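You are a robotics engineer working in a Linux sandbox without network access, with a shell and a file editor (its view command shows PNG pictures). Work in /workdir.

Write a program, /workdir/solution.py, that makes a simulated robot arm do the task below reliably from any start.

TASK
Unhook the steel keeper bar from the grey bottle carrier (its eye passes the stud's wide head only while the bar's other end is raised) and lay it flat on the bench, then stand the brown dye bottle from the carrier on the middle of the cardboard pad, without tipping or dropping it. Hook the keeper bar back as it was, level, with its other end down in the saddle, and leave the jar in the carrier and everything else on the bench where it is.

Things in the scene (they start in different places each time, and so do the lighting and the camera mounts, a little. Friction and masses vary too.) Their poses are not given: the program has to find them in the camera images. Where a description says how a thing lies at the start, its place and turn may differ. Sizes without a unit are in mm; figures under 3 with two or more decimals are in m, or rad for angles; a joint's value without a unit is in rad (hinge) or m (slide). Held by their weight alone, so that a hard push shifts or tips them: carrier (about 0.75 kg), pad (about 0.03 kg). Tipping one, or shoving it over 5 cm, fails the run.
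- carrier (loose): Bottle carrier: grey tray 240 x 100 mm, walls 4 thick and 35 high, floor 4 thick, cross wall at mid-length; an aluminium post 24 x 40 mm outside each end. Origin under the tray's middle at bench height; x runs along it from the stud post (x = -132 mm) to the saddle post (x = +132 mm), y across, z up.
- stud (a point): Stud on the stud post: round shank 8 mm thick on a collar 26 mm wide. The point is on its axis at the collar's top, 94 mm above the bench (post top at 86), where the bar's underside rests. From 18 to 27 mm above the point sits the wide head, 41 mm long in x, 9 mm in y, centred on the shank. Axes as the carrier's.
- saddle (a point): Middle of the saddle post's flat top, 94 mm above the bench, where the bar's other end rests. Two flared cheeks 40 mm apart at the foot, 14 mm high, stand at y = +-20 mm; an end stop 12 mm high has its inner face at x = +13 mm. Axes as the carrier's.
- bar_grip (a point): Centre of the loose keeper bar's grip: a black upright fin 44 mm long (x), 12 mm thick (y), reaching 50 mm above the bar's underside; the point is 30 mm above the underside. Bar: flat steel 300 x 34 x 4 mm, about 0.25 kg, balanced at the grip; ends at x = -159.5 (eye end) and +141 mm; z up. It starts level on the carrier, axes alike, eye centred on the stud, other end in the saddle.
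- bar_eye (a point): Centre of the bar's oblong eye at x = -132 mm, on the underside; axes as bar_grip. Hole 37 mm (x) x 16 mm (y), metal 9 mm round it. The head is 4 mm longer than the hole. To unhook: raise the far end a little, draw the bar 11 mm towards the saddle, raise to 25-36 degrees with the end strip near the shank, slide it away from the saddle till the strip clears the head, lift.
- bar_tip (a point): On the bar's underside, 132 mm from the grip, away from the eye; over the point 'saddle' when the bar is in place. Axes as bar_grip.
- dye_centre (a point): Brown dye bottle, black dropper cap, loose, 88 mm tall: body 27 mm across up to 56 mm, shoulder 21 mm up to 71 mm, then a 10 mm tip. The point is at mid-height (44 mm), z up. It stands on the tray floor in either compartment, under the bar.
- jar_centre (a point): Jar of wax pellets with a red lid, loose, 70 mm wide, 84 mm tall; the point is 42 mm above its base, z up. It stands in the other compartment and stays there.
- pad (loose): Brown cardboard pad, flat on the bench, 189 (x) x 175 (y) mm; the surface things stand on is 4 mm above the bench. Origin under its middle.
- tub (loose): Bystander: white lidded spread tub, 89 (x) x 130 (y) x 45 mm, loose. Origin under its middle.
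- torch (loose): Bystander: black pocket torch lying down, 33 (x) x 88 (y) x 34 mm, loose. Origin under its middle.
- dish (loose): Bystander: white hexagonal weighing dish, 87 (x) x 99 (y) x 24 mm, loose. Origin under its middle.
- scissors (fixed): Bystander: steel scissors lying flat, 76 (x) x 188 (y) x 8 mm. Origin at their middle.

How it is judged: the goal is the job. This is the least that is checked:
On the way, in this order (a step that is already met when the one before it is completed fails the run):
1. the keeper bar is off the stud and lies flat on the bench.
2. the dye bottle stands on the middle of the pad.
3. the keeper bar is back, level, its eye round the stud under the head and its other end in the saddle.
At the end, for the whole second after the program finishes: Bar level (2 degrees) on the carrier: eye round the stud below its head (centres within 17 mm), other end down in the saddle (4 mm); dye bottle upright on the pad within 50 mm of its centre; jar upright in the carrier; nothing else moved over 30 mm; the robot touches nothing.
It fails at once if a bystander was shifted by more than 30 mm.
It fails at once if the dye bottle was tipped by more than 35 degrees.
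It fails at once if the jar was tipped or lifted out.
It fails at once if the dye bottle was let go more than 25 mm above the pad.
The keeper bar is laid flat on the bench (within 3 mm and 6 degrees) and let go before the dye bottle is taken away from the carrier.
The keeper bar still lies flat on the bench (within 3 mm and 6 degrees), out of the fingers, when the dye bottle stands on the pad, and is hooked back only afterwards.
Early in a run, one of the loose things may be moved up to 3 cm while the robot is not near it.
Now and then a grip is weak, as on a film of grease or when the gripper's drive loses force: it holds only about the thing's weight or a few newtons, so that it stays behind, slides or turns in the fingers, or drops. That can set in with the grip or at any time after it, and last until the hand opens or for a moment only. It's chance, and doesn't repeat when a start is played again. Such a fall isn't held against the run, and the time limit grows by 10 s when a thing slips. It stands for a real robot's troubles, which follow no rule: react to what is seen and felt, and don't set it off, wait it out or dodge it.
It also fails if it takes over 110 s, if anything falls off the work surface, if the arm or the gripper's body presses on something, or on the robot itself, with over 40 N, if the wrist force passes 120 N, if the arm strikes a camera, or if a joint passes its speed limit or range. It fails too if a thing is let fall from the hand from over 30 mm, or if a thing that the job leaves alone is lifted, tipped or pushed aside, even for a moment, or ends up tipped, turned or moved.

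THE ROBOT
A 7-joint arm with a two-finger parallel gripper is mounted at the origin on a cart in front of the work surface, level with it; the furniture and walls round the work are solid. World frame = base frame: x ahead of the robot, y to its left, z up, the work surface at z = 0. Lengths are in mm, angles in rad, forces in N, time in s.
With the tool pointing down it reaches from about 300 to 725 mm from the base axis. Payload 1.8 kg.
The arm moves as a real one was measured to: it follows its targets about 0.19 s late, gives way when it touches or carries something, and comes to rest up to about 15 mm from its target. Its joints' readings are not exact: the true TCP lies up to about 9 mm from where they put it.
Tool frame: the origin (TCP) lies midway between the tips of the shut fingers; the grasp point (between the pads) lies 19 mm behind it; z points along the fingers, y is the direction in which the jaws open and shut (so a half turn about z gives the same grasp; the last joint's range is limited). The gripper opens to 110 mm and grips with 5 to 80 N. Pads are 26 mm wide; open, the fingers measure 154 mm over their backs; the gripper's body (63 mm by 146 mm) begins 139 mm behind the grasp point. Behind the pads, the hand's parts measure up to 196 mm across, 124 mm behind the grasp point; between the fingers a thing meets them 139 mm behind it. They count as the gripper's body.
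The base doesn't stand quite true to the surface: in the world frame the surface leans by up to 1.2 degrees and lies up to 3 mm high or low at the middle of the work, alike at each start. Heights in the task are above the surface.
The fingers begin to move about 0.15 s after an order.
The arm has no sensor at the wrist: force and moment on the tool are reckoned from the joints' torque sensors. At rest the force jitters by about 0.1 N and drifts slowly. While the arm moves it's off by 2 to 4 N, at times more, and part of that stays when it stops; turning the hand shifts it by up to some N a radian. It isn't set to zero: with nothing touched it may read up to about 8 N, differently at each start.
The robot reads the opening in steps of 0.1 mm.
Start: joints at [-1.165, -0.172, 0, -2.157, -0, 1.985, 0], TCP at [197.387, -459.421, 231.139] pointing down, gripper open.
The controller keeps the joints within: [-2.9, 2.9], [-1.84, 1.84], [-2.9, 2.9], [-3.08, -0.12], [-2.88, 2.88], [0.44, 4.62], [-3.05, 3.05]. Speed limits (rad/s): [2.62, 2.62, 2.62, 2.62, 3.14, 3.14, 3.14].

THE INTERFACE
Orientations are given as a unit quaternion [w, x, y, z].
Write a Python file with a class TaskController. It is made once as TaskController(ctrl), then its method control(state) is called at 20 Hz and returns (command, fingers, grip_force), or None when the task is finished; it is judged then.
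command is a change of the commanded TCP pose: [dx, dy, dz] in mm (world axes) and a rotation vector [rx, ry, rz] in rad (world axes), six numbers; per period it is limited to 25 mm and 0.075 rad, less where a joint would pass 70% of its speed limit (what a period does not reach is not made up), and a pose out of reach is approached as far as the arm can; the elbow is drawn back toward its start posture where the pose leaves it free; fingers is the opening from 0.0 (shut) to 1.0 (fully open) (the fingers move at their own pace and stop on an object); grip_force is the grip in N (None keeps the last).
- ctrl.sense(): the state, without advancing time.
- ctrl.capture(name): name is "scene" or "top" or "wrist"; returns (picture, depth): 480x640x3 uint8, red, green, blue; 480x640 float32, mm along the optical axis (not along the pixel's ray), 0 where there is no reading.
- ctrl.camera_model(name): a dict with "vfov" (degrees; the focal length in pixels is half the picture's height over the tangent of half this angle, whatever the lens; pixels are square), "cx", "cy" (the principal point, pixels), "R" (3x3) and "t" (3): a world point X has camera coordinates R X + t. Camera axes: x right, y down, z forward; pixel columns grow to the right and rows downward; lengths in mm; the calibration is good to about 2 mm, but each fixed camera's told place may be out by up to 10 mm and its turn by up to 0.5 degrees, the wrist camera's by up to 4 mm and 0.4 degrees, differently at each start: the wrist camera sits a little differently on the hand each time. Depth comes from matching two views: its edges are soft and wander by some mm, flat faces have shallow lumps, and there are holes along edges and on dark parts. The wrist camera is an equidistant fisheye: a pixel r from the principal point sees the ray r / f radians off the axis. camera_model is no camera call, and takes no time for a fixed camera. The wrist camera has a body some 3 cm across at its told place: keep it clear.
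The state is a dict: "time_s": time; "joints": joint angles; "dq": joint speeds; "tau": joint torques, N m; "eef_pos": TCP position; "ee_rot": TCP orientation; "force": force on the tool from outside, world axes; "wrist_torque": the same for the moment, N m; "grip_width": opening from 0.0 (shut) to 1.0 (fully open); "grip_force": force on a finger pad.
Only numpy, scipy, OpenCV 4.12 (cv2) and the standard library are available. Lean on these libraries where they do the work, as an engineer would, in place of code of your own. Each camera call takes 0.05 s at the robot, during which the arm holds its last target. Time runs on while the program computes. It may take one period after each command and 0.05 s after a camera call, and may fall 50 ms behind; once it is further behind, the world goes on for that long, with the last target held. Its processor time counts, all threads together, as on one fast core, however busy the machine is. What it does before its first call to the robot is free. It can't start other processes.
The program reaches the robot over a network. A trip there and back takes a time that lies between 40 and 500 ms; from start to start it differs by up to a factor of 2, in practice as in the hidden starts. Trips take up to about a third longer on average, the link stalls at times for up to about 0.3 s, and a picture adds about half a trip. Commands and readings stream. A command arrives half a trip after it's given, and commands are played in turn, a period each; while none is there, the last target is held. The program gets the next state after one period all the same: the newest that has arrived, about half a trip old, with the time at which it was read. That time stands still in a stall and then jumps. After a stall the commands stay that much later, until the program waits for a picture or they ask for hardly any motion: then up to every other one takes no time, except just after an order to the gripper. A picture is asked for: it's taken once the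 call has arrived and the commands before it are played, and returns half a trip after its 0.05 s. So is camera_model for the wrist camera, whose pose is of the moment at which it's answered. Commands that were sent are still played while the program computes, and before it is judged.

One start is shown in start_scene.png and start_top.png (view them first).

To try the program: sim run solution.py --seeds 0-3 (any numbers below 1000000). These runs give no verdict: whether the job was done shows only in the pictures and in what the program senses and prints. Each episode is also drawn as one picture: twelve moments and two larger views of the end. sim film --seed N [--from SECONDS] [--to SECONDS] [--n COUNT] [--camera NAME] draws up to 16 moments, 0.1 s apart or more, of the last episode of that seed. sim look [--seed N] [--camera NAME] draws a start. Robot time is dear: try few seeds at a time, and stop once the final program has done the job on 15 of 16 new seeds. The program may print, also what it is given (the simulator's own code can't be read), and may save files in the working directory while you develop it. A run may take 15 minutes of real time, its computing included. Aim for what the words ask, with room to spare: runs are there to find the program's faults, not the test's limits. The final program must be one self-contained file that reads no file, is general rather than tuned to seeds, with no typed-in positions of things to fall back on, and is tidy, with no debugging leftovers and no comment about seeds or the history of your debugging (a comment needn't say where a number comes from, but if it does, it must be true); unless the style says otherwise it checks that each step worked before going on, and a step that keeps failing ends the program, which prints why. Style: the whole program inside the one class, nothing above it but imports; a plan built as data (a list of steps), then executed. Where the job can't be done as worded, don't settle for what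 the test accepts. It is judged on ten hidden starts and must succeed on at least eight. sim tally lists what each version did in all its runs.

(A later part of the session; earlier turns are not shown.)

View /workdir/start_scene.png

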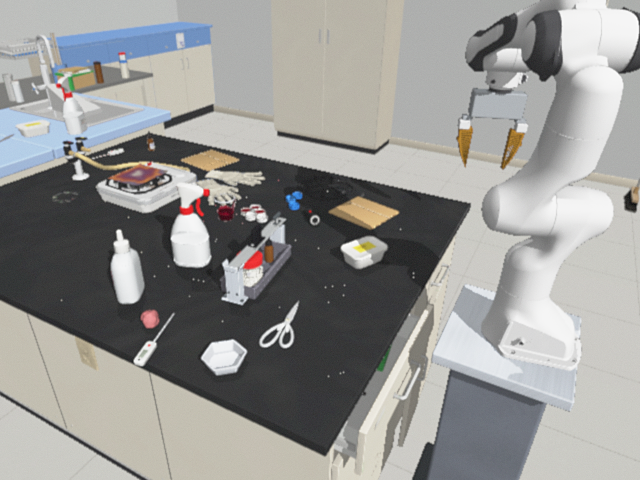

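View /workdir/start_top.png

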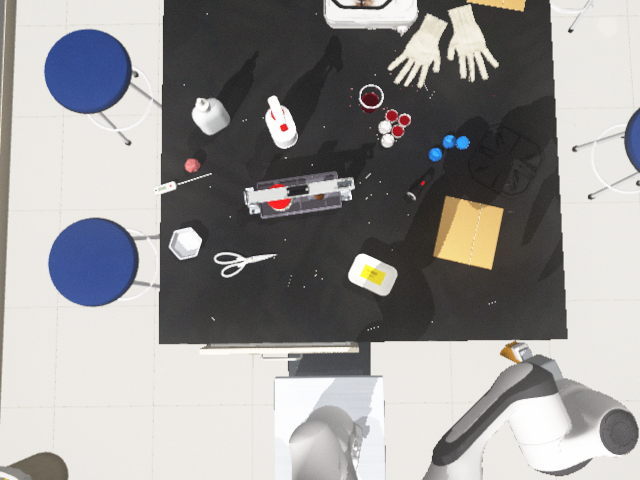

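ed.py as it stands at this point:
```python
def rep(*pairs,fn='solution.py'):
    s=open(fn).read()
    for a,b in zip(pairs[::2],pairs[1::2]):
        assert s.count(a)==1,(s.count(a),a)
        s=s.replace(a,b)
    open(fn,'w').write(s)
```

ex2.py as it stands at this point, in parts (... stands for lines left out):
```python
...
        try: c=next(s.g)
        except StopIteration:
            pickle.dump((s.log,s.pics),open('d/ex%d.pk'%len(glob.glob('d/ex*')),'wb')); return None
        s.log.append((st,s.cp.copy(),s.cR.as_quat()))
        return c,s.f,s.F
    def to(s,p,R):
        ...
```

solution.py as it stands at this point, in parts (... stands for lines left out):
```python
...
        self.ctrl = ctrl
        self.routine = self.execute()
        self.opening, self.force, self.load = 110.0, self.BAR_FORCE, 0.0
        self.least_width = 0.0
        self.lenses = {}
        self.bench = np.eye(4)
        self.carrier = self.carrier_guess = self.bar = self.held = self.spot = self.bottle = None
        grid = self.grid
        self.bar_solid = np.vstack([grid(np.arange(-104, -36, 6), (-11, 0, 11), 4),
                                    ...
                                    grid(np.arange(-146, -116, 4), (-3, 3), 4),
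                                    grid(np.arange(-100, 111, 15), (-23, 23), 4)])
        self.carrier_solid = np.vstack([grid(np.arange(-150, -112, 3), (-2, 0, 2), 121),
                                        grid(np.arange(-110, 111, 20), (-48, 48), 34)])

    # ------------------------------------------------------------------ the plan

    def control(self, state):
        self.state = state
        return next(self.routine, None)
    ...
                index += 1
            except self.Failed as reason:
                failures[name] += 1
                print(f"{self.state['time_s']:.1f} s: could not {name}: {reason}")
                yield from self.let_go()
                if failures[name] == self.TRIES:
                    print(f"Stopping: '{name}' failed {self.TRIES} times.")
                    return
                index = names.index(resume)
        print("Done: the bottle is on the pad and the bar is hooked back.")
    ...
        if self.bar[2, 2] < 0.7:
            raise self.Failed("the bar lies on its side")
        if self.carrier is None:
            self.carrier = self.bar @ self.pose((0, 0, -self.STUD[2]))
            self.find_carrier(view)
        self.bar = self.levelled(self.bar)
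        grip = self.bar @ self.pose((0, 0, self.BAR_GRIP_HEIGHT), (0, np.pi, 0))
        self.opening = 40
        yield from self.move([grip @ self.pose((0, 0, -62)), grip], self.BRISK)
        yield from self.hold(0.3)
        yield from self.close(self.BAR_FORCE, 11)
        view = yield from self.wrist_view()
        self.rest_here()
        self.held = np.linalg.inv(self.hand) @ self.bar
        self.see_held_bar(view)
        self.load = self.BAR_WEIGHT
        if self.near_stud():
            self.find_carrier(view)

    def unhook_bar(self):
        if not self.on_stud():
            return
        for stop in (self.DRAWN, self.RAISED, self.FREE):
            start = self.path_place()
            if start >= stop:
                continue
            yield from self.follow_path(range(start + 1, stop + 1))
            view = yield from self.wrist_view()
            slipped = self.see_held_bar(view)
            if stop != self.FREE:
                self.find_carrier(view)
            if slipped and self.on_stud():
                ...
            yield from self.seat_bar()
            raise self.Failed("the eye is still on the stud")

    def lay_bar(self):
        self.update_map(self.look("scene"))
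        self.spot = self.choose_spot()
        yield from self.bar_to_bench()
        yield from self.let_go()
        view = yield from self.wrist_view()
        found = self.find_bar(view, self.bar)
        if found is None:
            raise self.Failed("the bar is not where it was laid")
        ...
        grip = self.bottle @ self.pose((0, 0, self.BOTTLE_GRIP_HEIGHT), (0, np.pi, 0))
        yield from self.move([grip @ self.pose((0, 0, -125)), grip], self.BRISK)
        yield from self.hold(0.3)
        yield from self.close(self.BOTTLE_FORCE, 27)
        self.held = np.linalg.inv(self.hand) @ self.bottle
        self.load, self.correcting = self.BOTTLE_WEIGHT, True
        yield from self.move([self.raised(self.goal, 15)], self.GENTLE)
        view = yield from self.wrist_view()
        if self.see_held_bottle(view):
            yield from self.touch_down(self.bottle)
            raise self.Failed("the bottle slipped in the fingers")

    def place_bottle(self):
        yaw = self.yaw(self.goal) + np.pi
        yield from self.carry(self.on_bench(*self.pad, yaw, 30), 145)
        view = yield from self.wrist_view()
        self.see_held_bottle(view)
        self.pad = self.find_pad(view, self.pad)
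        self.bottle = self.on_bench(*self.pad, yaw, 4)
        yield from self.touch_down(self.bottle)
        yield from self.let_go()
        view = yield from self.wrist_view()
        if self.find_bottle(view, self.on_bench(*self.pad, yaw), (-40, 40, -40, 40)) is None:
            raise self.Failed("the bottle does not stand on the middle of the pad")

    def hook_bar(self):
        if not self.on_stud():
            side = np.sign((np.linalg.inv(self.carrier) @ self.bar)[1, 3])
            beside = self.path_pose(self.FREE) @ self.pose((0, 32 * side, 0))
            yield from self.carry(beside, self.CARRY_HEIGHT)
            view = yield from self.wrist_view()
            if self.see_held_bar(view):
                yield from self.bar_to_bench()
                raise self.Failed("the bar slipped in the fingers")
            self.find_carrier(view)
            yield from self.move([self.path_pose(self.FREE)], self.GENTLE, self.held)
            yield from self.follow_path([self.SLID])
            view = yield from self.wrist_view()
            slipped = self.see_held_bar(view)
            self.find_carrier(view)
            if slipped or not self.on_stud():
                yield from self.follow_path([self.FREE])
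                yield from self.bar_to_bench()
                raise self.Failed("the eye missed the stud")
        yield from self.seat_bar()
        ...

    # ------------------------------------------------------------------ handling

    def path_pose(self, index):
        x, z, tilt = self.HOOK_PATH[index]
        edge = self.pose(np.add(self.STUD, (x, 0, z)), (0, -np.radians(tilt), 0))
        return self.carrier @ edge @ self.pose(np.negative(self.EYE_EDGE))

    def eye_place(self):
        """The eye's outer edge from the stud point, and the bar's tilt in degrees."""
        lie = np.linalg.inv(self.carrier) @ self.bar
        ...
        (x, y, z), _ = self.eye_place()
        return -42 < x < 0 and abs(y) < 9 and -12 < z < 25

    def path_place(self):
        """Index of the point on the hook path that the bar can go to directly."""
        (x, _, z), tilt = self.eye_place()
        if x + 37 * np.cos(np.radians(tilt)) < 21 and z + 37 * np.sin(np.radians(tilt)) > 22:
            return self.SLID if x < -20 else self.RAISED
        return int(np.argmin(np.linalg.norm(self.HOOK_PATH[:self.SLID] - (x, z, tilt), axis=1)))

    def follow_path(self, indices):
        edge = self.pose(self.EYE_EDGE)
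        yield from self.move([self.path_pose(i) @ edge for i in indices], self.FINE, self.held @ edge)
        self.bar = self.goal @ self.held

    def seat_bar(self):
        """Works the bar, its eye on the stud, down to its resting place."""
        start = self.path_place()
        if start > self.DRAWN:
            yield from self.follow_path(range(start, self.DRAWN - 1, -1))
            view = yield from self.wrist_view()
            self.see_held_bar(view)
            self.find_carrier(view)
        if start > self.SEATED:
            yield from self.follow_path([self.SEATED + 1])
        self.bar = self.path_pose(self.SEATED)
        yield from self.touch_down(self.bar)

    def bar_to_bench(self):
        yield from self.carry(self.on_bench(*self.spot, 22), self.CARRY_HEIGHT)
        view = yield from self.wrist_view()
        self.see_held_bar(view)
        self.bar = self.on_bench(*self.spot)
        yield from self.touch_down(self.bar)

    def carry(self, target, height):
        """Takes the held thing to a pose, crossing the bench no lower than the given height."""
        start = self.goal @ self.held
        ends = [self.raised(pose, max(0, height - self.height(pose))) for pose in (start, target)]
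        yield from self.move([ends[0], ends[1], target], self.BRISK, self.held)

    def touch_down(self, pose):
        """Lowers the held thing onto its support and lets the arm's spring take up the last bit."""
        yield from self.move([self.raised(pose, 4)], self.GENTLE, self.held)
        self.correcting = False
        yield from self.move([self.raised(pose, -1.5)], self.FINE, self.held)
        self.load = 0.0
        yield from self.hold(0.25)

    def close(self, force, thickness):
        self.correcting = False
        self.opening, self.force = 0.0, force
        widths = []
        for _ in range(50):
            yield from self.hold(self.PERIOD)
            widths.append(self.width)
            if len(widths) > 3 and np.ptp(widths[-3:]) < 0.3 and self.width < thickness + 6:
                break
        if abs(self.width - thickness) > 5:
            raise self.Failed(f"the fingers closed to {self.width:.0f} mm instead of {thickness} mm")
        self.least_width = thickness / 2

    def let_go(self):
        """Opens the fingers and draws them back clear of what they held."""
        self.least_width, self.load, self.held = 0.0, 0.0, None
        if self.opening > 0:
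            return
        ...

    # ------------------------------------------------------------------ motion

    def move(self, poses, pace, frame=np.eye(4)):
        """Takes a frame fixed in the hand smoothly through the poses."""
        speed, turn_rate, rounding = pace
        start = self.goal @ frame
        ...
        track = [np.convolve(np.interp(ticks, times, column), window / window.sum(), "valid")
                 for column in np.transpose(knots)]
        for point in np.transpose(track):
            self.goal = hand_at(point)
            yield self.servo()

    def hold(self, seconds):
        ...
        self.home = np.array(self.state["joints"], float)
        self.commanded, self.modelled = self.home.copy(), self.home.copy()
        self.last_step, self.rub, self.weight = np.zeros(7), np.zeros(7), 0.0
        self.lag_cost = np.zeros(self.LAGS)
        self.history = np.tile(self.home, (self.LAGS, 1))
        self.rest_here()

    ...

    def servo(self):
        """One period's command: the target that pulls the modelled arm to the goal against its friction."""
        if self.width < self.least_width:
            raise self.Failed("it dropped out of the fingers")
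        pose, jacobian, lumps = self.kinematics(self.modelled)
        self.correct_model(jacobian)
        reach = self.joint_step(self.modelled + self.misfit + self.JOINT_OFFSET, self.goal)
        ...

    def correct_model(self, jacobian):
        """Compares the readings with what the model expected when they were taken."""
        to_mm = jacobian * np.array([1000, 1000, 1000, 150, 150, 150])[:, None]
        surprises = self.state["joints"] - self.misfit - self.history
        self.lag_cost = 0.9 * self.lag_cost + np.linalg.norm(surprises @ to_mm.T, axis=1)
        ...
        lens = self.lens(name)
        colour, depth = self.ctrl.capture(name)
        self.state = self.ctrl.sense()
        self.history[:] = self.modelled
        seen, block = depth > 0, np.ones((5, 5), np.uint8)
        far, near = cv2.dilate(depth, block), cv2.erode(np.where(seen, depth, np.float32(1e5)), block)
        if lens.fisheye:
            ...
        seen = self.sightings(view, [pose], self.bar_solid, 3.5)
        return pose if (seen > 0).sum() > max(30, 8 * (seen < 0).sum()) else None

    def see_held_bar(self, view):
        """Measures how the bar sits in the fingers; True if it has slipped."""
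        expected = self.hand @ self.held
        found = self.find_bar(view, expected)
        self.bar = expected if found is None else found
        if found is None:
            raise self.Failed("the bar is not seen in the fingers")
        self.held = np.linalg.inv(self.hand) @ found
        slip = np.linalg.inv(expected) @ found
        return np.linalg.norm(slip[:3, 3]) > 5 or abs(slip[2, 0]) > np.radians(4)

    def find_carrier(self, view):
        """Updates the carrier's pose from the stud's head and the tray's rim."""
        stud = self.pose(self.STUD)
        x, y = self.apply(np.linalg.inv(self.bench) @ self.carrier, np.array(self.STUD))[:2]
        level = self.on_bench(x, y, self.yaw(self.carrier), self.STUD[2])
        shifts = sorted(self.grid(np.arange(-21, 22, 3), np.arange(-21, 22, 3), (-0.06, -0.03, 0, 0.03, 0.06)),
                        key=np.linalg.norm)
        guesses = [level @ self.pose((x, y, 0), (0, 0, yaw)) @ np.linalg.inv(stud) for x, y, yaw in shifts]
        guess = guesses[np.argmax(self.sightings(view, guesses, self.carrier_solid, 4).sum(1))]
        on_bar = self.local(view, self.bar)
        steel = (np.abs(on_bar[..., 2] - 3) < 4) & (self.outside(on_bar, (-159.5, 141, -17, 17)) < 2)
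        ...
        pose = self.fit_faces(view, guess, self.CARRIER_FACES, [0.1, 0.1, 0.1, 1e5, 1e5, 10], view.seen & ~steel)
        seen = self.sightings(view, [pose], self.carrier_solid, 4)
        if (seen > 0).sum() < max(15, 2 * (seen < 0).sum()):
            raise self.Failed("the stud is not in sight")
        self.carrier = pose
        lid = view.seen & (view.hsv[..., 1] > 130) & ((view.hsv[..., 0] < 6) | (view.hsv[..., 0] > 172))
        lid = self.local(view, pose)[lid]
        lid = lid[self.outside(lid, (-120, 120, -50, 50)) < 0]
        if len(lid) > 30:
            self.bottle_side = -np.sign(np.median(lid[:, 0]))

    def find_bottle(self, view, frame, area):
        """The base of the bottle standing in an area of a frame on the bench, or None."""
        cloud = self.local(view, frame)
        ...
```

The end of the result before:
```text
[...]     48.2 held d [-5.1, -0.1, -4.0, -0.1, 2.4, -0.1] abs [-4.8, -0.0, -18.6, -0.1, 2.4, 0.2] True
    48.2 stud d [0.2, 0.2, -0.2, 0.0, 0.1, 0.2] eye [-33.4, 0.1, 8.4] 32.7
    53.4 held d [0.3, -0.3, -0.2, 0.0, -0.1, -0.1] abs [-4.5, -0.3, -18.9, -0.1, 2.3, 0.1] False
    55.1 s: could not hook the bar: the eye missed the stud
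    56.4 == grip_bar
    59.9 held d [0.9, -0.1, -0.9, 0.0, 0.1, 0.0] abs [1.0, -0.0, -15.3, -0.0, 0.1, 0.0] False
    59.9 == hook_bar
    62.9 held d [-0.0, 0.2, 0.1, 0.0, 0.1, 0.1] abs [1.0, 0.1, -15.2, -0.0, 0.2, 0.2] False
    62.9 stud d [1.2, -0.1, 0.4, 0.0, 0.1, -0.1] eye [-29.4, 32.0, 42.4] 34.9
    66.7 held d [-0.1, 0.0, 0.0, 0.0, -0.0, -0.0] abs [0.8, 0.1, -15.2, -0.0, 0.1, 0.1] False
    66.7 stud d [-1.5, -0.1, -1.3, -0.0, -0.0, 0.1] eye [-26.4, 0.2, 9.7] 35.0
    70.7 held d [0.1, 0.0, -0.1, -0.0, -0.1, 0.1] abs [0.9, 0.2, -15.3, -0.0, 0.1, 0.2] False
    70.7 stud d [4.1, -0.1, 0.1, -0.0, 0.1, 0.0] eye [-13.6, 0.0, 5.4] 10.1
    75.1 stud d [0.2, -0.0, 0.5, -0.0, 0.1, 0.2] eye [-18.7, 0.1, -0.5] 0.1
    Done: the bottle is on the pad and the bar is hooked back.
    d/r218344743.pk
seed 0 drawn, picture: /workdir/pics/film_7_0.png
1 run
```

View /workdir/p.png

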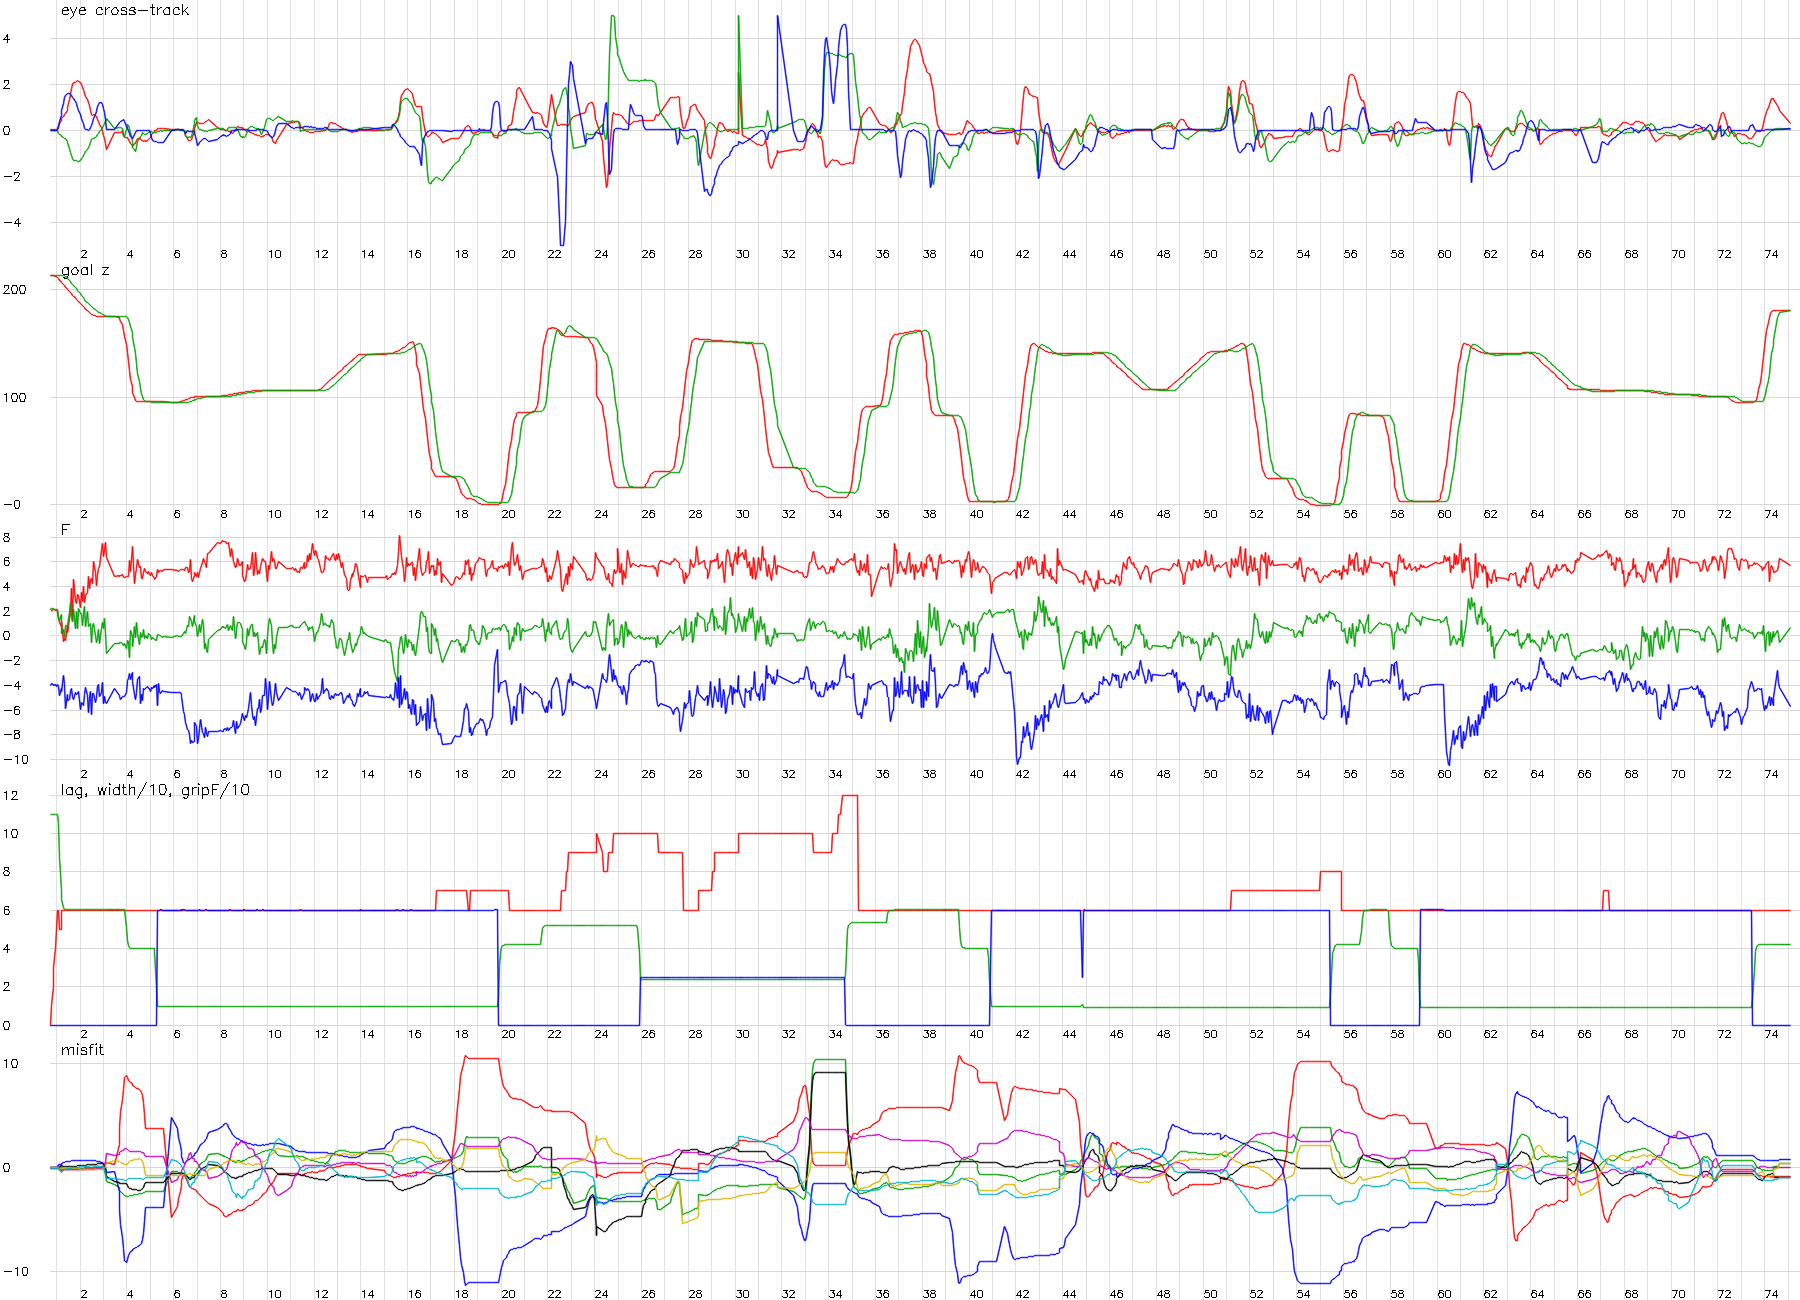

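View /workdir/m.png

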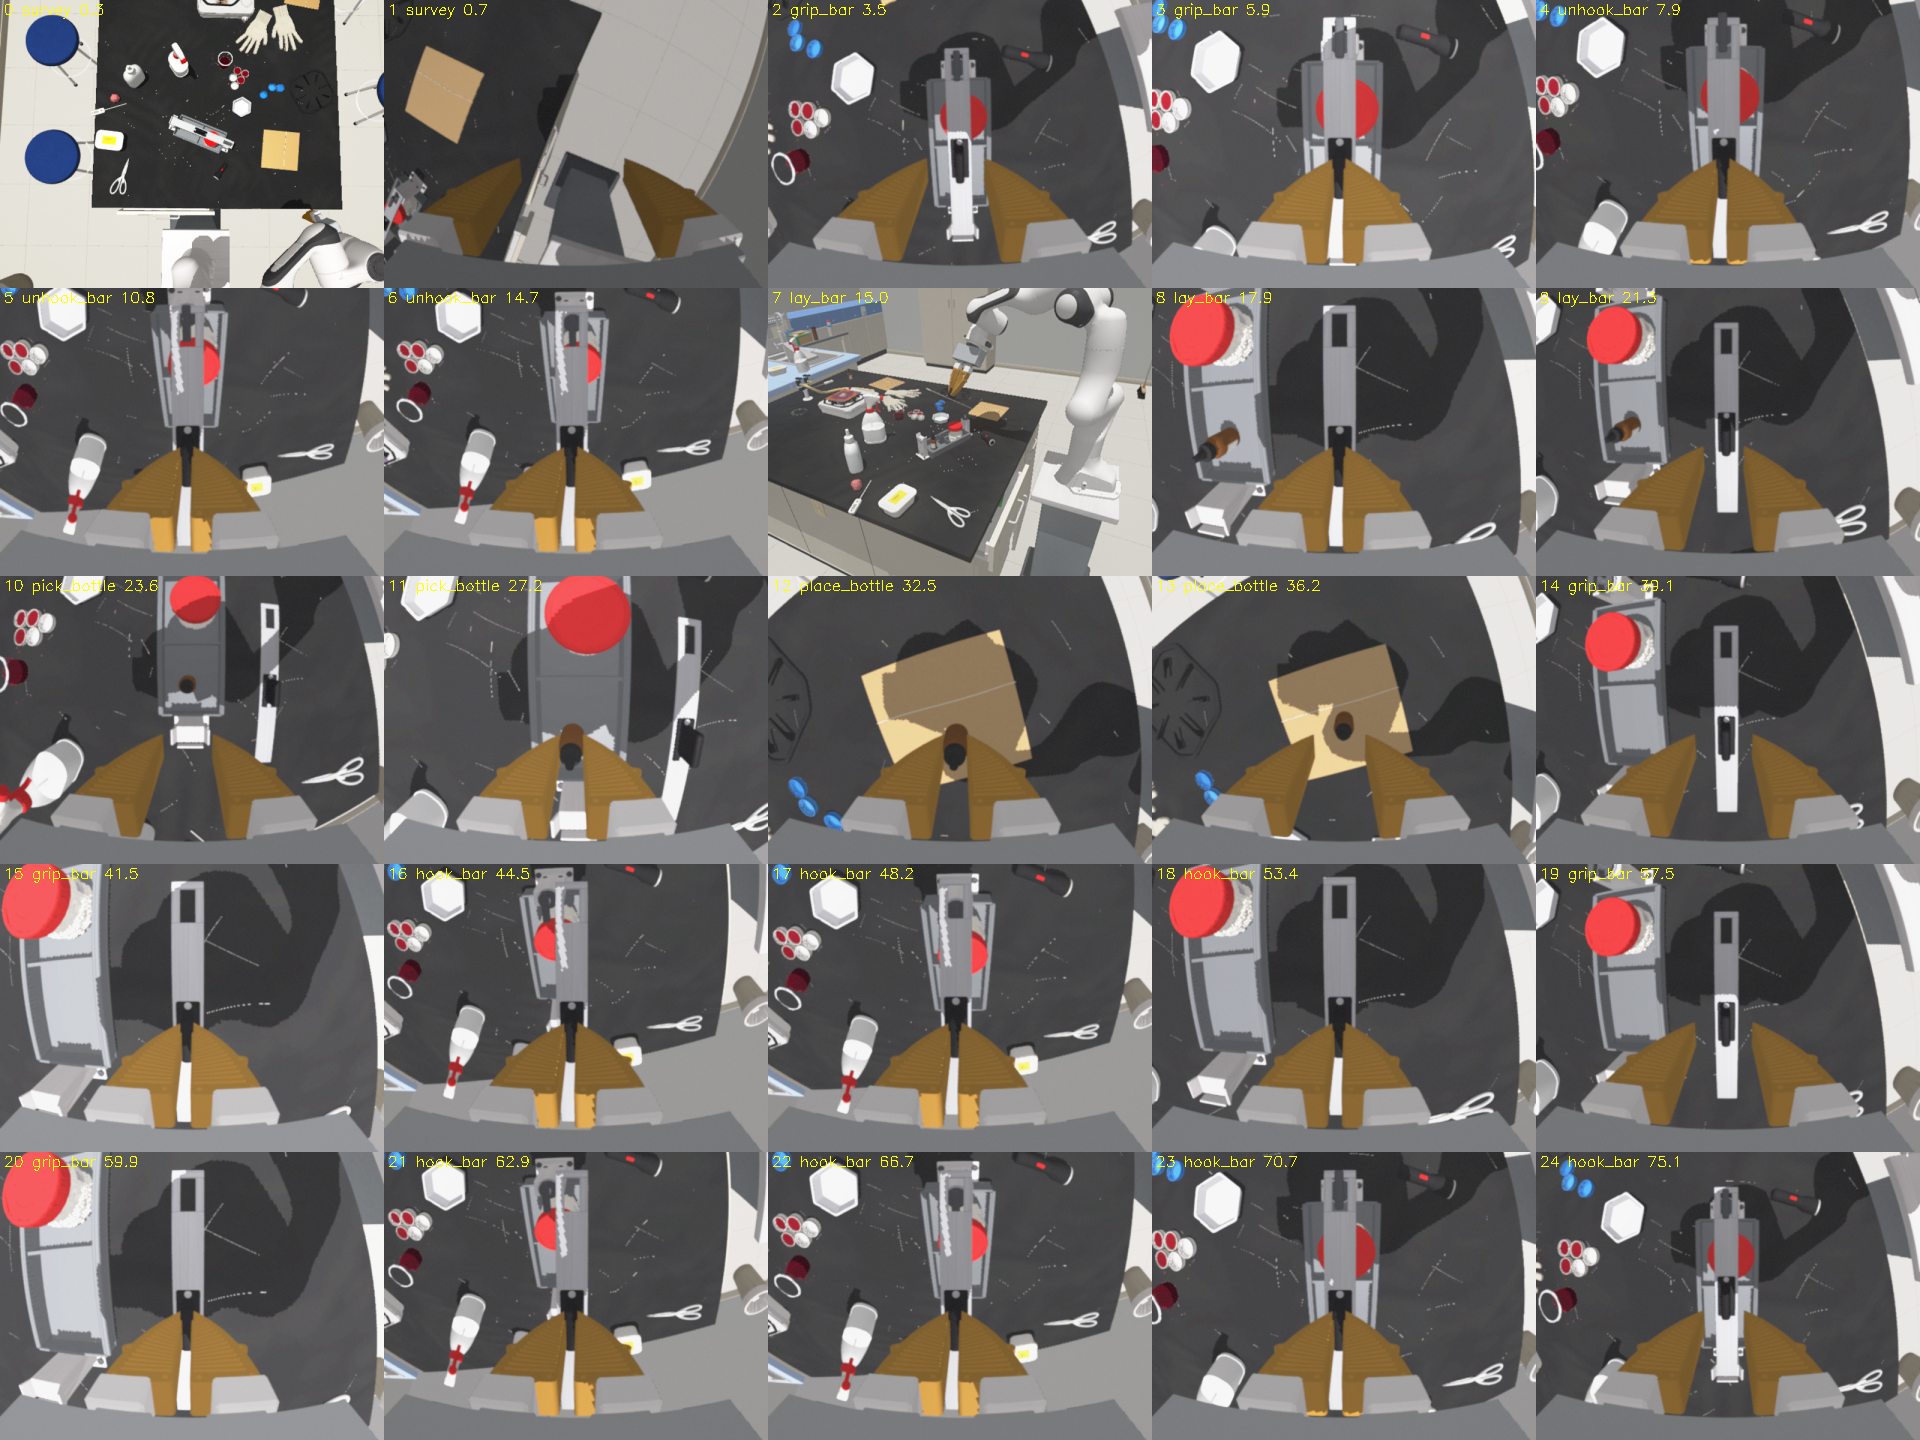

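```bash
cd /workdir; python3 - <<'E'
from ed import rep
s=open('solution.py').read()
def between(a,b):
    i=s.index(a);return s[i:s.index(b,i)]
rep(between("    def unhook_bar","    def lay_bar"),'''    def unhook_bar(self):
        for stop in (self.DRAWN, self.RAISED, self.FREE):
            if self.on_stud() and self.path_place() < stop:
                yield from self.work_bar(stop)
                if self.on_stud() and not self.firm():
                    raise self.Failed("the bar slips in the fingers")
        if self.on_stud():
            raise self.Failed("the eye is still on the stud")

''',
between("    def hook_bar","        yield from self.let_go()\n        view = yield from self.wrist_view()\n        self.find_carrier(view)\n        found"),'''    def hook_bar(self):
        if not self.on_stud():
            side = np.sign((np.linalg.inv(self.carrier) @ self.bar)[1, 3])
            yield from self.carry(self.path_pose(self.FREE) @ self.pose((0, 32 * side, 0)))
            view = yield from self.wrist_view()
            self.see_held_bar(view)
            if not self.find_carrier(view):
                raise self.Failed("the stud is not in sight")
            if self.firm():
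                yield from self.move([self.path_pose(self.FREE)], self.GENTLE, self.held)
                self.bar = self.goal @ self.held
                yield from self.work_bar(self.SLID)
            if not self.firm():
                raise self.Failed("the bar slips in the fingers")
            if not self.on_stud():
                raise self.Failed("the eye missed the stud")
        yield from self.seat_bar()
''',
between("    def path_pose","    def eye_place"),'''    def path_pose(self, place):
        x, z, tilt = (np.interp(place, range(len(self.HOOK_PATH)), column) for column in self.HOOK_PATH.T)
        edge = self.pose(np.add(self.STUD, (x, 0, z)), (0, -np.radians(tilt), 0))
        return self.carrier @ edge @ self.pose(np.negative(self.EYE_EDGE))

''',
between("    def path_place","    def bar_to_bench"),'''    def path_place(self):
        """The nearest place on the hook path with the eye's inner edge on the same side of the head."""
        (x, _, z), tilt = self.eye_place()
        over_head = x + 37 * np.cos(np.radians(tilt)) < 21 and z + 37 * np.sin(np.radians(tilt)) > 22
        places = np.linspace(*((self.RAISED, self.FREE) if over_head else (self.SEATED, self.RAISED)), 101)
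        path = np.transpose([np.interp(places, range(len(self.HOOK_PATH)), column) for column in self.HOOK_PATH.T])
        return places[np.argmin(np.linalg.norm(path - (x, z, tilt), axis=1))]

    def follow_path(self, stop, wary=False):
        start = self.path_place()
        between = np.arange(np.ceil(min(start, stop) + 0.15), max(start, stop) - 0.15)[::1 if stop > start else -1]
        edge = self.pose(self.EYE_EDGE)
        poses = [self.path_pose(place) @ edge for place in (start, *between, stop)]
        yield from self.move(poses, self.FINE, self.held @ edge, wary)
        self.bar = self.goal @ self.held

    def work_bar(self, stop):
        """Follows the hook path to a stop and looks; stops to look sooner if the grip is felt to give."""
        for wary in (True, True, False):
            yield from self.follow_path(stop, wary)
            cut_short = wary and self.gave
            view = yield from self.wrist_view()
            self.see_held_bar(view)
            if stop != self.FREE:
                self.find_carrier(view)
            if not (cut_short and self.firm()):
                return

    def seat_bar(self):
        """Works the bar, its eye on the stud, down to its resting place."""
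        for stop in (self.RAISED, self.DRAWN, self.DRAWN):
            if self.path_place() > stop + 0.5:
                yield from self.work_bar(stop)
        if self.path_place() > self.SEATED + 1:
            yield from self.follow_path(self.SEATED + 1)
        self.bar = self.path_pose(self.SEATED)
        yield from self.touch_down(self.bar)

    def put_down(self):
        """After a failure: lets go, but only once what is in the fingers is supported."""
        try:
            if self.holding == "bottle":
                yield from self.carry(self.raised(self.bottle, 20))
                yield from self.touch_down(self.bottle)
            elif self.holding == "bar" and self.on_stud() and self.eye_place()[0][0] > -23:
                yield from self.seat_bar()
            elif self.holding == "bar":
                yield from self.bar_to_bench()
        except self.Failed as reason:
            print(f"{self.state['time_s']:.1f} s: while putting it down: {reason}")
        yield from self.let_go()

''',
"""{reason}")
                yield from self.let_go()
""","""{reason}")
                yield from self.put_down()
""",
"""        yield from self.carry(self.on_bench(*self.spot, 22), self.CARRY_HEIGHT)
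""","""        self.spot = self.spot or self.choose_spot()
        yield from self.carry(self.on_bench(*self.spot, 22))
""",
"        self.spot = self.choose_spot()\n        yield from self.bar_to","        yield from self.bar_to",
between("    def carry(","    def touch_down"),'''    def carry(self, target):
        """Takes the held thing to a pose, crossing the bench above everything on it."""
        start = self.goal @ self.held
        far = np.linalg.norm(target[:2, 3] - start[:2, 3]) > 15
        ends = [self.raised(pose, far * max(0, self.CARRY_HEIGHT - self.height(pose))) for pose in (start, target)]
        yield from self.move([*ends, target], self.BRISK, self.held)

''',
"self.carry(self.on_bench(*self.pad, yaw, 30), 145)","self.carry(self.on_bench(*self.pad, yaw, 26))",
"""            yield from self.touch_down(self.bottle)
            raise self.Failed("the bottle slipped""","""            raise self.Failed("the bottle slipped""",
"""        yield from self.carry(self.on_bench(*self.pad, yaw, 26))
""","""        self.bottle = self.on_bench(*self.pad, yaw, 4)
        yield from self.carry(self.raised(self.bottle, 22))
""",
"def close(self, force, thickness):","def close(self, thing, force, thickness):",
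"self.close(self.BAR_FORCE, 11)",'self.close("bar", self.BAR_FORCE, 11)',
"self.close(self.BOTTLE_FORCE, 27)",'self.close("bottle", self.BOTTLE_FORCE, 25)',
"        self.least_width = thickness / 2\n","        self.holding, self.slips, self.gave = thing, 0, False\n",
"self.least_width, self.load, self.held = 0.0, 0.0, None","self.holding, self.held, self.load = None, None, 0.0",
"        self.least_width = 0.0\n","        self.holding, self.slips, self.gave = None, 0, False\n",
"""        if self.width < self.least_width:
            raise self.Failed("it dropped out of the fingers")
""","""        if self.holding and self.width < 4:
            thing, self.holding = self.holding, None
            if thing == "bar" and self.held is not None:
                self.bar = self.hand @ self.held
            raise self.Failed(f"the {thing} dropped out of the fingers")
        self.gave |= self.holding is not None and self.state["grip_force"] < 0.7 * self.force
""",
"def move(self, poses, pace, frame=np.eye(4)):","def move(self, poses, pace, frame=np.eye(4), wary=False):",
'smoothly through the poses."""','smoothly through the poses; if wary, only while the grip holds."""',
"""            self.goal = hand_at(point)
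""","""            if wary and self.gave:
                return
            self.goal = hand_at(point)
""",
between("    def see_held_bar","    def find_carrier"),'''    def see_held_bar(self, view):
        """Measures how the bar sits in the fingers, and counts its slips."""
        self.bar = expected = self.hand @ self.held
        self.gave = False
        found = self.find_bar(view, expected)
        if found is None:
            self.slips += 2
            return
        self.bar, self.held = found, np.linalg.inv(self.hand) @ found
        slip = np.linalg.inv(expected) @ found
        self.slips += np.linalg.norm(slip[:3, 3]) > 3.5 or abs(slip[2, 0]) > np.radians(2)

    def firm(self):
        """Whether the bar is still held well enough to work the eye."""
        x, _, z = np.linalg.inv(self.held)[:3, 3]
        return (self.slips < 2 and abs(x) < 13 and z < self.BAR_GRIP_HEIGHT + 13
                and abs(self.held[2, 0]) < np.radians(12) and self.state["grip_force"] > 0.7 * self.force)

''',
"""        self.see_held_bar(view)
        self.load = self.BAR_WEIGHT
""","""        self.see_held_bar(view)
        self.slips, self.load = 0, self.BAR_WEIGHT
""",
"""            self.find_carrier(view)
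        self.bar = self.levelled""","""            if not self.find_carrier(view):
                self.carrier = None
                raise self.Failed("the stud is not in sight")
        self.bar = self.levelled""",
"""the tray's rim.\"\"\"
        stud = self.pose(self.STUD)
""","""the tray's rim; False if they are not seen.\"\"\"
""",
between("        shifts = sorted(","        guess = guesses[np"),"        guesses = level @ self.carrier_shifts\n",
"""            raise self.Failed("the stud is not in sight")
        self.carrier = pose
""","""            return False
        self.carrier = pose
""",
"            self.bottle_side = -np.sign(np.median(lid[:, 0]))\n","            self.bottle_side = -np.sign(np.median(lid[:, 0]))\n        return True\n",
"""(-48, 48), 34)])
""","""(-48, 48), 34)])
        shifts = sorted(grid(np.arange(-30, 31, 3), np.arange(-30, 31, 3), np.arange(-3, 4) * 0.03), key=np.linalg.norm)
        self.carrier_shifts = np.array([self.pose((x, y, 0), (0, 0, yaw)) @ self.pose(np.negative(self.STUD))
                                        for x, y, yaw in shifts])
""",
"self.carrier = self.carrier_guess = self.bar","self.carrier = self.bar",
"        self.lag_cost = np.zeros(self.LAGS)\n","        self.lag_cost, self.lag_votes, self.read_at = np.zeros(self.LAGS), np.zeros(self.LAGS), None\n",
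between("        to_mm = jacobian","    @property"),'''        if self.state["time_s"] == self.read_at:
            return
        self.read_at = self.state["time_s"]
        to_mm = jacobian * np.array([1000, 1000, 1000, 150, 150, 150])[:, None]
        surprises = self.state["joints"] - self.misfit - self.history
        self.lag_cost = 0.9 * self.lag_cost + np.linalg.norm(surprises @ to_mm.T, axis=1)
        lag = int(np.argmin(self.lag_cost))
        steps = np.diff(self.history[max(0, lag - 3):lag + 4], axis=0)
        speed = np.linalg.norm(steps @ to_mm.T, axis=1).max() / self.PERIOD
        self.lag_votes[lag] += speed
        if self.correcting:
            self.misfit = self.misfit + surprises[lag] * 0.18 / (1 + (speed / 30) ** 2)
            self.misfit /= max(1, np.linalg.norm(to_mm @ self.misfit) / 8)

''',
"        self.history[:] = self.modelled\n","""        # A picture waits for the queued commands, so the link's delay is back to its usual length.
        self.history[:] = self.modelled
        self.lag_cost = 5.0 * np.abs(np.arange(self.LAGS) - self.lag_votes.argmax())
""",
)
rep("c=s.carrier; super().find_carrier(v);","c=s.carrier; r=super().find_carrier(v);","round(t,1))\n","round(t,1),r); return r\n","s.held),r); return r\n    def see_held_bottle","s.held),s.slips); return r\n    def see_held_bottle",
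"        s.log.append(","        w=s.holding is not None and st['grip_force']<.7*s.force\n        if w!=getattr(s,'w',False): s.say('WEAK' if w else 'strong',round(st['grip_force'],1),round(s.width,1))\n        s.w=w\n        s.log.append(",fn='wrap.txt')
E
cat solution.py wrap.txt > dev.py; sim run dev.py --seeds 1-4
```

```text
seed 1: ran (70.87 s, 1.91 s of it while the program computed)
  peaks (forces smoothed over 0.04 s; joint_speed as a share of its limit): {'wrist_N': 6.15, 'joint_speed': 0.29}
  printed:
    0.0 == survey
    0.9 == grip_bar
    3.6 stud d [0.0, 0.5, 0.1, 1.8, -0.0, 0.0] eye [-18.5, -0.5, -0.1] -0.0 True
    6.1 held d [1.1, 0.6, -0.4, 0.0, -0.1, 0.1] abs [1.1, 0.5, -14.2, -0.0, -0.0, 0.1] 0
    6.1 stud d [1.3, -0.4, -0.3, -0.0, -0.0, 0.0] eye [-18.7, 0.4, -0.4] 0.0 True
    6.1 == unhook_bar
    8.0 held d [-0.2, 0.0, -0.1, 0.0, 0.0, 0.0] abs [0.9, 0.6, -14.3, -0.0, 0.0, 0.1] 0
    8.0 stud d [-1.5, -0.1, 0.5, -0.0, -0.1, 0.2] eye [-8.1, -0.0, 4.4] 9.8 True
    11.2 held d [0.1, 0.1, 0.0, 0.0, -0.0, 0.1] abs [1.0, 0.6, -14.3, -0.0, 0.0, 0.2] 0
    11.2 stud d [-1.8, 0.3, 1.0, -0.0, -0.1, -0.1] eye [-5.7, -0.6, 9.0] 34.9 True
    15.0 held d [-0.3, -0.1, -0.1, 0.0, 0.1, -0.0] abs [0.7, 0.6, -14.4, -0.0, 0.1, 0.2] 0
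    15.0 == lay_bar
    18.1 held d [0.1, -0.0, -0.1, 0.0, 0.0, -0.0] abs [0.8, 0.6, -14.5, -0.0, 0.1, 0.2] 0
    21.7 == pick_bottle
    27.6 bottle d [0.0, 0.0, 0.0, 0.0, 0.0, -0.0] False
    27.6 == place_bottle
    31.6 bottle d [0.0, 0.0, 0.0, 0.0, 0.0, -0.0] False
    35.7 == grip_bar
    40.3 WEAK 32.2 10.1
    40.8 held d [0.5, 0.9, -0.4, 0.0, 0.1, 0.1] abs [1.4, 0.8, -14.7, 0.0, 0.0, 0.2] 0
    40.8 == hook_bar
    41.6 s: could not hook the bar: the bar dropped out of the fingers
    41.6 strong 0.0 3.7
    43.0 == grip_bar
    46.6 WEAK 19.2 11.0
    47.1 held d [0.9, 1.0, -0.5, 0.0, 0.1, 0.1] abs [1.1, 0.7, -14.3, -0.0, -0.0, 0.1] 0
    47.1 == hook_bar
    47.9 s: could not hook the bar: the bar dropped out of the fingers
    47.9 strong 0.0 2.6
    49.3 == grip_bar
    53.3 held d [0.1, 0.6, -0.4, 0.0, 0.0, 0.1] abs [-0.1, 0.7, -14.2, 0.0, 0.0, 0.1] 0
    53.3 == hook_bar
    56.1 held d [-0.0, 0.2, 0.1, 0.0, 0.0, 0.2] abs [-0.1, 0.9, -14.0, 0.0, 0.1, 0.3] 0
    56.1 stud d [0.8, -0.2, -0.1, -0.0, 0.0, 0.4] eye [-29.2, -30.8, 42.9] 34.8 True
    59.8 held d [-0.2, -0.3, -0.1, 0.0, 0.1, -0.2] abs [-0.2, 0.6, -14.1, 0.0, 0.1, 0.1] 0
    59.8 stud d [-1.6, 0.5, 0.2, 0.0, -0.0, -0.4] eye [-26.6, -0.6, 9.9] 34.9 True
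    61.8 held d [-0.0, -0.1, -0.1, 0.0, 0.1, -0.1] abs [-0.3, 0.5, -14.2, 0.0, 0.2, 0.0] 0
    61.8 stud d [0.7, 0.0, 0.3, -0.0, 0.0, -0.0] eye [-8.7, 0.1, 9.8] 34.9 True
    64.8 held d [0.0, 0.2, 0.0, 0.0, -0.1, 0.2] abs [-0.2, 0.7, -14.1, 0.0, 0.1, 0.2] 0
    64.8 stud d [2.2, -0.4, -1.3, 0.1, 0.2, 0.2] eye [-11.6, 0.7, 6.6] 10.3 True
    69.2 stud d [0.8, 0.4, -0.3, 0.1, 0.0, -0.1] eye [-19.3, -0.4, 0.3] 0.0 True
    Done: the bottle is on the pad and the bar is hooked back.
    d/r218619224.pk
seed 2: ran (57.98 s, 1.64 s of it while the program computed)
  peaks (forces smoothed over 0.04 s; joint_speed as a share of its limit): {'wrist_N': 5.24, 'joint_speed': 0.42}
  printed:
    0.0 == survey
    0.7 == grip_bar
    3.1 stud d [0.4, 0.2, 0.9, -1.8, 0.1, -0.2] eye [-18.9, -0.2, -0.9] 0.1 True
    5.5 held d [0.3, 0.5, -0.1, -0.0, 0.2, -0.1] abs [0.3, 0.7, -14.5, 0.1, 0.2, -0.1] 0
    5.5 stud d [-0.1, -0.3, -0.2, -0.0, 0.1, 0.4] eye [-18.4, 1.0, -0.4] -0.1 True
    5.5 == unhook_bar
    7.4 held d [0.1, 0.3, -0.1, -0.0, 0.1, 0.2] abs [0.4, 0.9, -14.6, 0.1, 0.3, 0.1] 0
    7.4 stud d [-0.3, -0.1, 0.6, 0.1, -0.1, -0.1] eye [-8.7, -0.2, 4.7] 9.9 True
    10.4 held d [-0.2, -0.0, 0.1, 0.0, -0.1, -0.0] abs [0.3, 0.9, -14.5, 0.1, 0.2, 0.1] 0
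    10.4 stud d [-2.0, 0.1, 1.4, 0.0, -0.2, 0.3] eye [-5.2, -0.3, 8.7] 35.2 True
    14.2 held d [-0.1, 0.0, -0.0, 0.0, 0.1, 0.0] abs [0.2, 0.9, -14.6, 0.1, 0.3, 0.1] 0
    14.2 == lay_bar
    17.1 held d [-0.1, -0.2, -0.1, 0.0, 0.0, -0.1] abs [0.1, 0.7, -14.7, 0.1, 0.3, 0.0] 0
    20.6 == pick_bottle
    26.3 bottle d [-0.0, 0.0, -2.7, 0.0, 0.0, 0.0] False
    26.3 == place_bottle
    32.0 bottle d [-0.0, -0.0, 0.0, 0.0, 0.0, 0.0] False
    35.6 == grip_bar
    41.0 held d [1.2, -0.2, 0.6, -0.0, 0.2, -0.1] abs [1.3, 0.6, -13.4, 0.1, 0.2, -0.1] 0
    41.0 == hook_bar
    43.7 held d [-0.3, 0.2, 0.0, 0.0, 0.0, 0.2] abs [1.0, 0.7, -13.4, 0.1, 0.2, 0.1] 0
    43.7 stud d [-0.3, 0.0, -0.7, 0.0, 0.2, -0.4] eye [-27.7, 32.3, 43.7] 35.1 True
    47.4 held d [-0.0, 0.1, -0.0, 0.0, -0.0, 0.0] abs [1.0, 0.8, -13.4, 0.1, 0.2, 0.1] 0
    47.4 stud d [-0.1, -0.1, 0.5, -0.0, -0.1, 0.3] eye [-27.8, 0.2, 9.7] 34.9 True
    49.3 held d [0.1, -0.0, -0.0, -0.0, 0.0, -0.1] abs [1.1, 0.8, -13.5, 0.1, 0.2, 0.0] 0
    49.3 stud d [0.2, 0.0, 0.3, -0.0, 0.0, -0.0] eye [-7.8, 0.1, 9.9] 35.0 True
    52.2 held d [0.1, -0.1, 0.0, -0.0, -0.0, -0.0] abs [1.2, 0.7, -13.4, 0.1, 0.2, -0.0] 0
    52.2 stud d [2.4, -0.2, -1.3, -0.0, 0.1, -0.3] eye [-11.7, -0.0, 7.3] 9.9 True
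    56.4 stud d [-0.4, 0.7, -0.4, -0.0, 0.1, 0.0] eye [-18.1, -0.7, 0.3] 0.1 True
    Done: the bottle is on the pad and the bar is hooked back.
    d/r218590300.pk
seed 3: ran (58.58 s, 1.68 s of it while the program computed)
  peaks (forces smoothed over 0.04 s; joint_speed as a share of its limit): {'wrist_N': 5.65, 'joint_speed': 0.35}
  printed:
    0.0 == survey
    0.9 == grip_bar
    3.4 stud d [0.3, -0.1, 0.7, -0.0, 0.1, -0.1] eye [-18.8, 0.1, -0.7] 0.1 True
    6.0 held d [0.5, 0.6, -0.5, -0.0, 0.2, 0.1] abs [0.8, 0.5, -15.1, 0.0, 0.3, 0.1] 0
    6.0 stud d [0.5, -0.0, -0.3, 0.0, 0.1, 0.3] eye [-18.8, 0.6, -0.3] -0.1 True
    6.0 == unhook_bar
    8.0 held d [-0.3, -0.1, -0.0, -0.0, -0.0, 0.0] abs [0.5, 0.4, -15.1, 0.0, 0.3, 0.1] 0
    8.0 stud d [-1.5, -0.1, 0.5, 0.0, -0.1, -0.1] eye [-7.8, -0.5, 4.8] 10.0 True
    11.1 held d [0.2, 0.1, 0.0, -0.0, 0.1, 0.0] abs [0.7, 0.6, -15.1, 0.0, 0.3, 0.1] 0
    11.1 stud d [-1.7, 0.1, -0.0, 0.0, -0.1, -0.1] eye [-5.7, -0.2, 10.5] 34.9 True
    15.0 held d [-0.0, -0.2, 0.1, 0.0, -0.1, -0.1] abs [0.7, 0.4, -15.0, 0.0, 0.2, 0.1] 0
    15.0 == lay_bar
    18.2 held d [-0.1, 0.2, -0.2, -0.0, 0.2, 0.1] abs [0.6, 0.7, -15.2, 0.0, 0.4, 0.1] 0
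    21.8 == pick_bottle
    27.5 bottle d [0.0, 0.0, 0.0, -0.0, 0.0, 0.0] False
    27.5 == place_bottle
    32.1 bottle d [0.0, 0.0, 0.0, -0.0, 0.0, 0.0] False
    36.0 == grip_bar
    40.9 held d [0.8, 0.6, -0.4, -0.0, 0.0, 0.1] abs [1.2, 0.6, -14.6, 0.0, 0.0, 0.2] 0
    40.9 == hook_bar
    43.7 held d [-0.1, -0.1, 0.1, -0.0, 0.0, -0.1] abs [1.0, 0.4, -14.5, 0.0, 0.0, 0.1] 0
    43.7 stud d [0.5, -0.2, -0.2, -0.0, -0.0, 0.5] eye [-28.1, -31.9, 43.8] 34.9 True
    47.4 held d [0.1, 0.1, 0.1, -0.0, 0.0, 0.1] abs [1.1, 0.6, -14.5, 0.0, 0.1, 0.2] 0
    47.4 stud d [-1.2, 0.4, 0.2, 0.0, 0.0, -0.6] eye [-26.8, -0.8, 9.8] 35.0 True
    49.5 held d [0.1, -0.1, -0.1, 0.0, 0.0, -0.1] abs [1.1, 0.4, -14.5, 0.0, 0.1, 0.1] 0
    49.5 stud d [0.9, 0.1, -0.2, -0.0, 0.0, 0.1] eye [-8.7, 0.1, 10.2] 35.0 True
    52.6 held d [0.0, 0.0, 0.0, -0.0, -0.1, 0.1] abs [1.2, 0.5, -14.5, 0.0, 0.0, 0.1] 0
    52.6 stud d [1.7, -0.2, 0.1, -0.0, 0.1, 0.1] eye [-11.4, 0.6, 5.5] 10.1 True
    57.0 stud d [1.2, 0.3, 0.2, 0.0, 0.1, -0.1] eye [-19.7, -0.4, -0.2] 0.1 True
    Done: the bottle is on the pad and the bar is hooked back.
    d/r218584012.pk
seed 4: ran (61.62 s, 1.68 s of it while the program computed)
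  peaks (forces smoothed over 0.04 s; joint_speed as a share of its limit): {'wrist_N': 5.37, 'joint_speed': 0.41}
  printed:
    0.0 == survey
    0.8 == grip_bar
    4.4 stud d [-0.5, 0.0, 0.3, -0.4, 0.0, 0.1] eye [-18.0, -0.0, -0.4] 0.0 True
    6.8 held d [0.4, 0.9, -0.5, 0.0, 0.1, 0.3] abs [0.6, 0.4, -13.8, -0.1, 0.1, 0.3] 0
    6.8 stud d [1.1, -0.2, -0.3, -0.0, 0.0, 0.2] eye [-18.8, 0.4, -0.2] -0.1 True
    6.8 == unhook_bar
    8.8 held d [-0.2, 0.1, -0.0, 0.0, 0.0, 0.0] abs [0.3, 0.4, -13.8, -0.1, 0.1, 0.3] 0
    8.8 stud d [-0.2, 0.1, -0.0, 0.0, -0.0, -0.1] eye [-9.6, 0.1, 5.2] 10.0 True
    11.8 held d [-0.1, -0.1, 0.1, 0.0, -0.0, -0.0] abs [0.2, 0.4, -13.7, -0.1, 0.1, 0.3] 0
    11.8 stud d [0.2, 0.1, 0.4, -0.0, -0.1, -0.0] eye [-7.4, -0.4, 9.7] 35.2 True
    15.5 held d [0.1, -0.0, -0.1, 0.0, 0.0, 0.0] abs [0.3, 0.3, -13.8, -0.1, 0.1, 0.3] 0
    15.5 == lay_bar
    18.6 held d [0.0, -0.0, 0.1, 0.0, -0.1, -0.0] abs [0.3, 0.3, -13.7, -0.1, 0.1, 0.3] 0
    22.1 == pick_bottle
    27.9 bottle d [-0.0, 0.0, 0.0, 0.0, -0.0, -0.0] False
    27.9 == place_bottle
    33.5 bottle d [-0.0, 0.0, 0.0, 0.0, -0.0, -0.0] False
    37.8 == grip_bar
    43.9 held d [0.9, 0.0, -0.3, -0.0, 0.1, 0.2] abs [0.6, 0.3, -14.5, 0.0, 0.1, 0.2] 0
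    43.9 == hook_bar
    46.7 held d [-0.1, 0.2, 0.0, 0.0, -0.0, 0.1] abs [0.5, 0.5, -14.5, 0.0, 0.1, 0.4] 0
    46.7 stud d [-0.3, 0.1, -0.6, -0.0, 0.0, -0.3] eye [-28.3, 31.8, 43.6] 34.9 True
    50.3 held d [0.2, 0.1, -0.0, 0.0, 0.0, -0.1] abs [0.7, 0.6, -14.5, 0.0, 0.2, 0.3] 0
    50.3 stud d [-0.1, -0.1, 0.7, 0.0, -0.0, 0.3] eye [-27.7, 0.5, 9.2] 34.9 True
    52.3 held d [-0.2, -0.1, 0.1, -0.0, -0.0, 0.0] abs [0.5, 0.5, -14.4, 0.0, 0.1, 0.3] 0
    52.3 stud d [0.5, -0.1, 0.2, -0.0, 0.0, 0.0] eye [-8.3, -0.0, 9.7] 35.1 True
    55.4 held d [0.4, -0.1, -0.1, 0.0, 0.1, -0.1] abs [0.9, 0.3, -14.5, 0.0, 0.2, 0.2] 0
    55.4 stud d [-0.1, -0.2, -0.5, 0.0, 0.1, 0.0] eye [-9.1, -0.2, 6.4] 9.8 True
    60.0 stud d [0.0, 0.3, 0.3, -0.0, 0.1, 0.0] eye [-18.5, -0.3, -0.4] 0.1 True
    Done: the bottle is on the pad and the bar is hooked back.
    d/r218592702.pk
seed 1 drawn, picture: /workdir/pics/film_11_1.png
seed 2 drawn, picture: /workdir/pics/film_11_2.png
seed 3 drawn, picture: /workdir/pics/film_11_3.png
seed 4 drawn, picture: /workdir/pics/film_11_4.png
4 run
```

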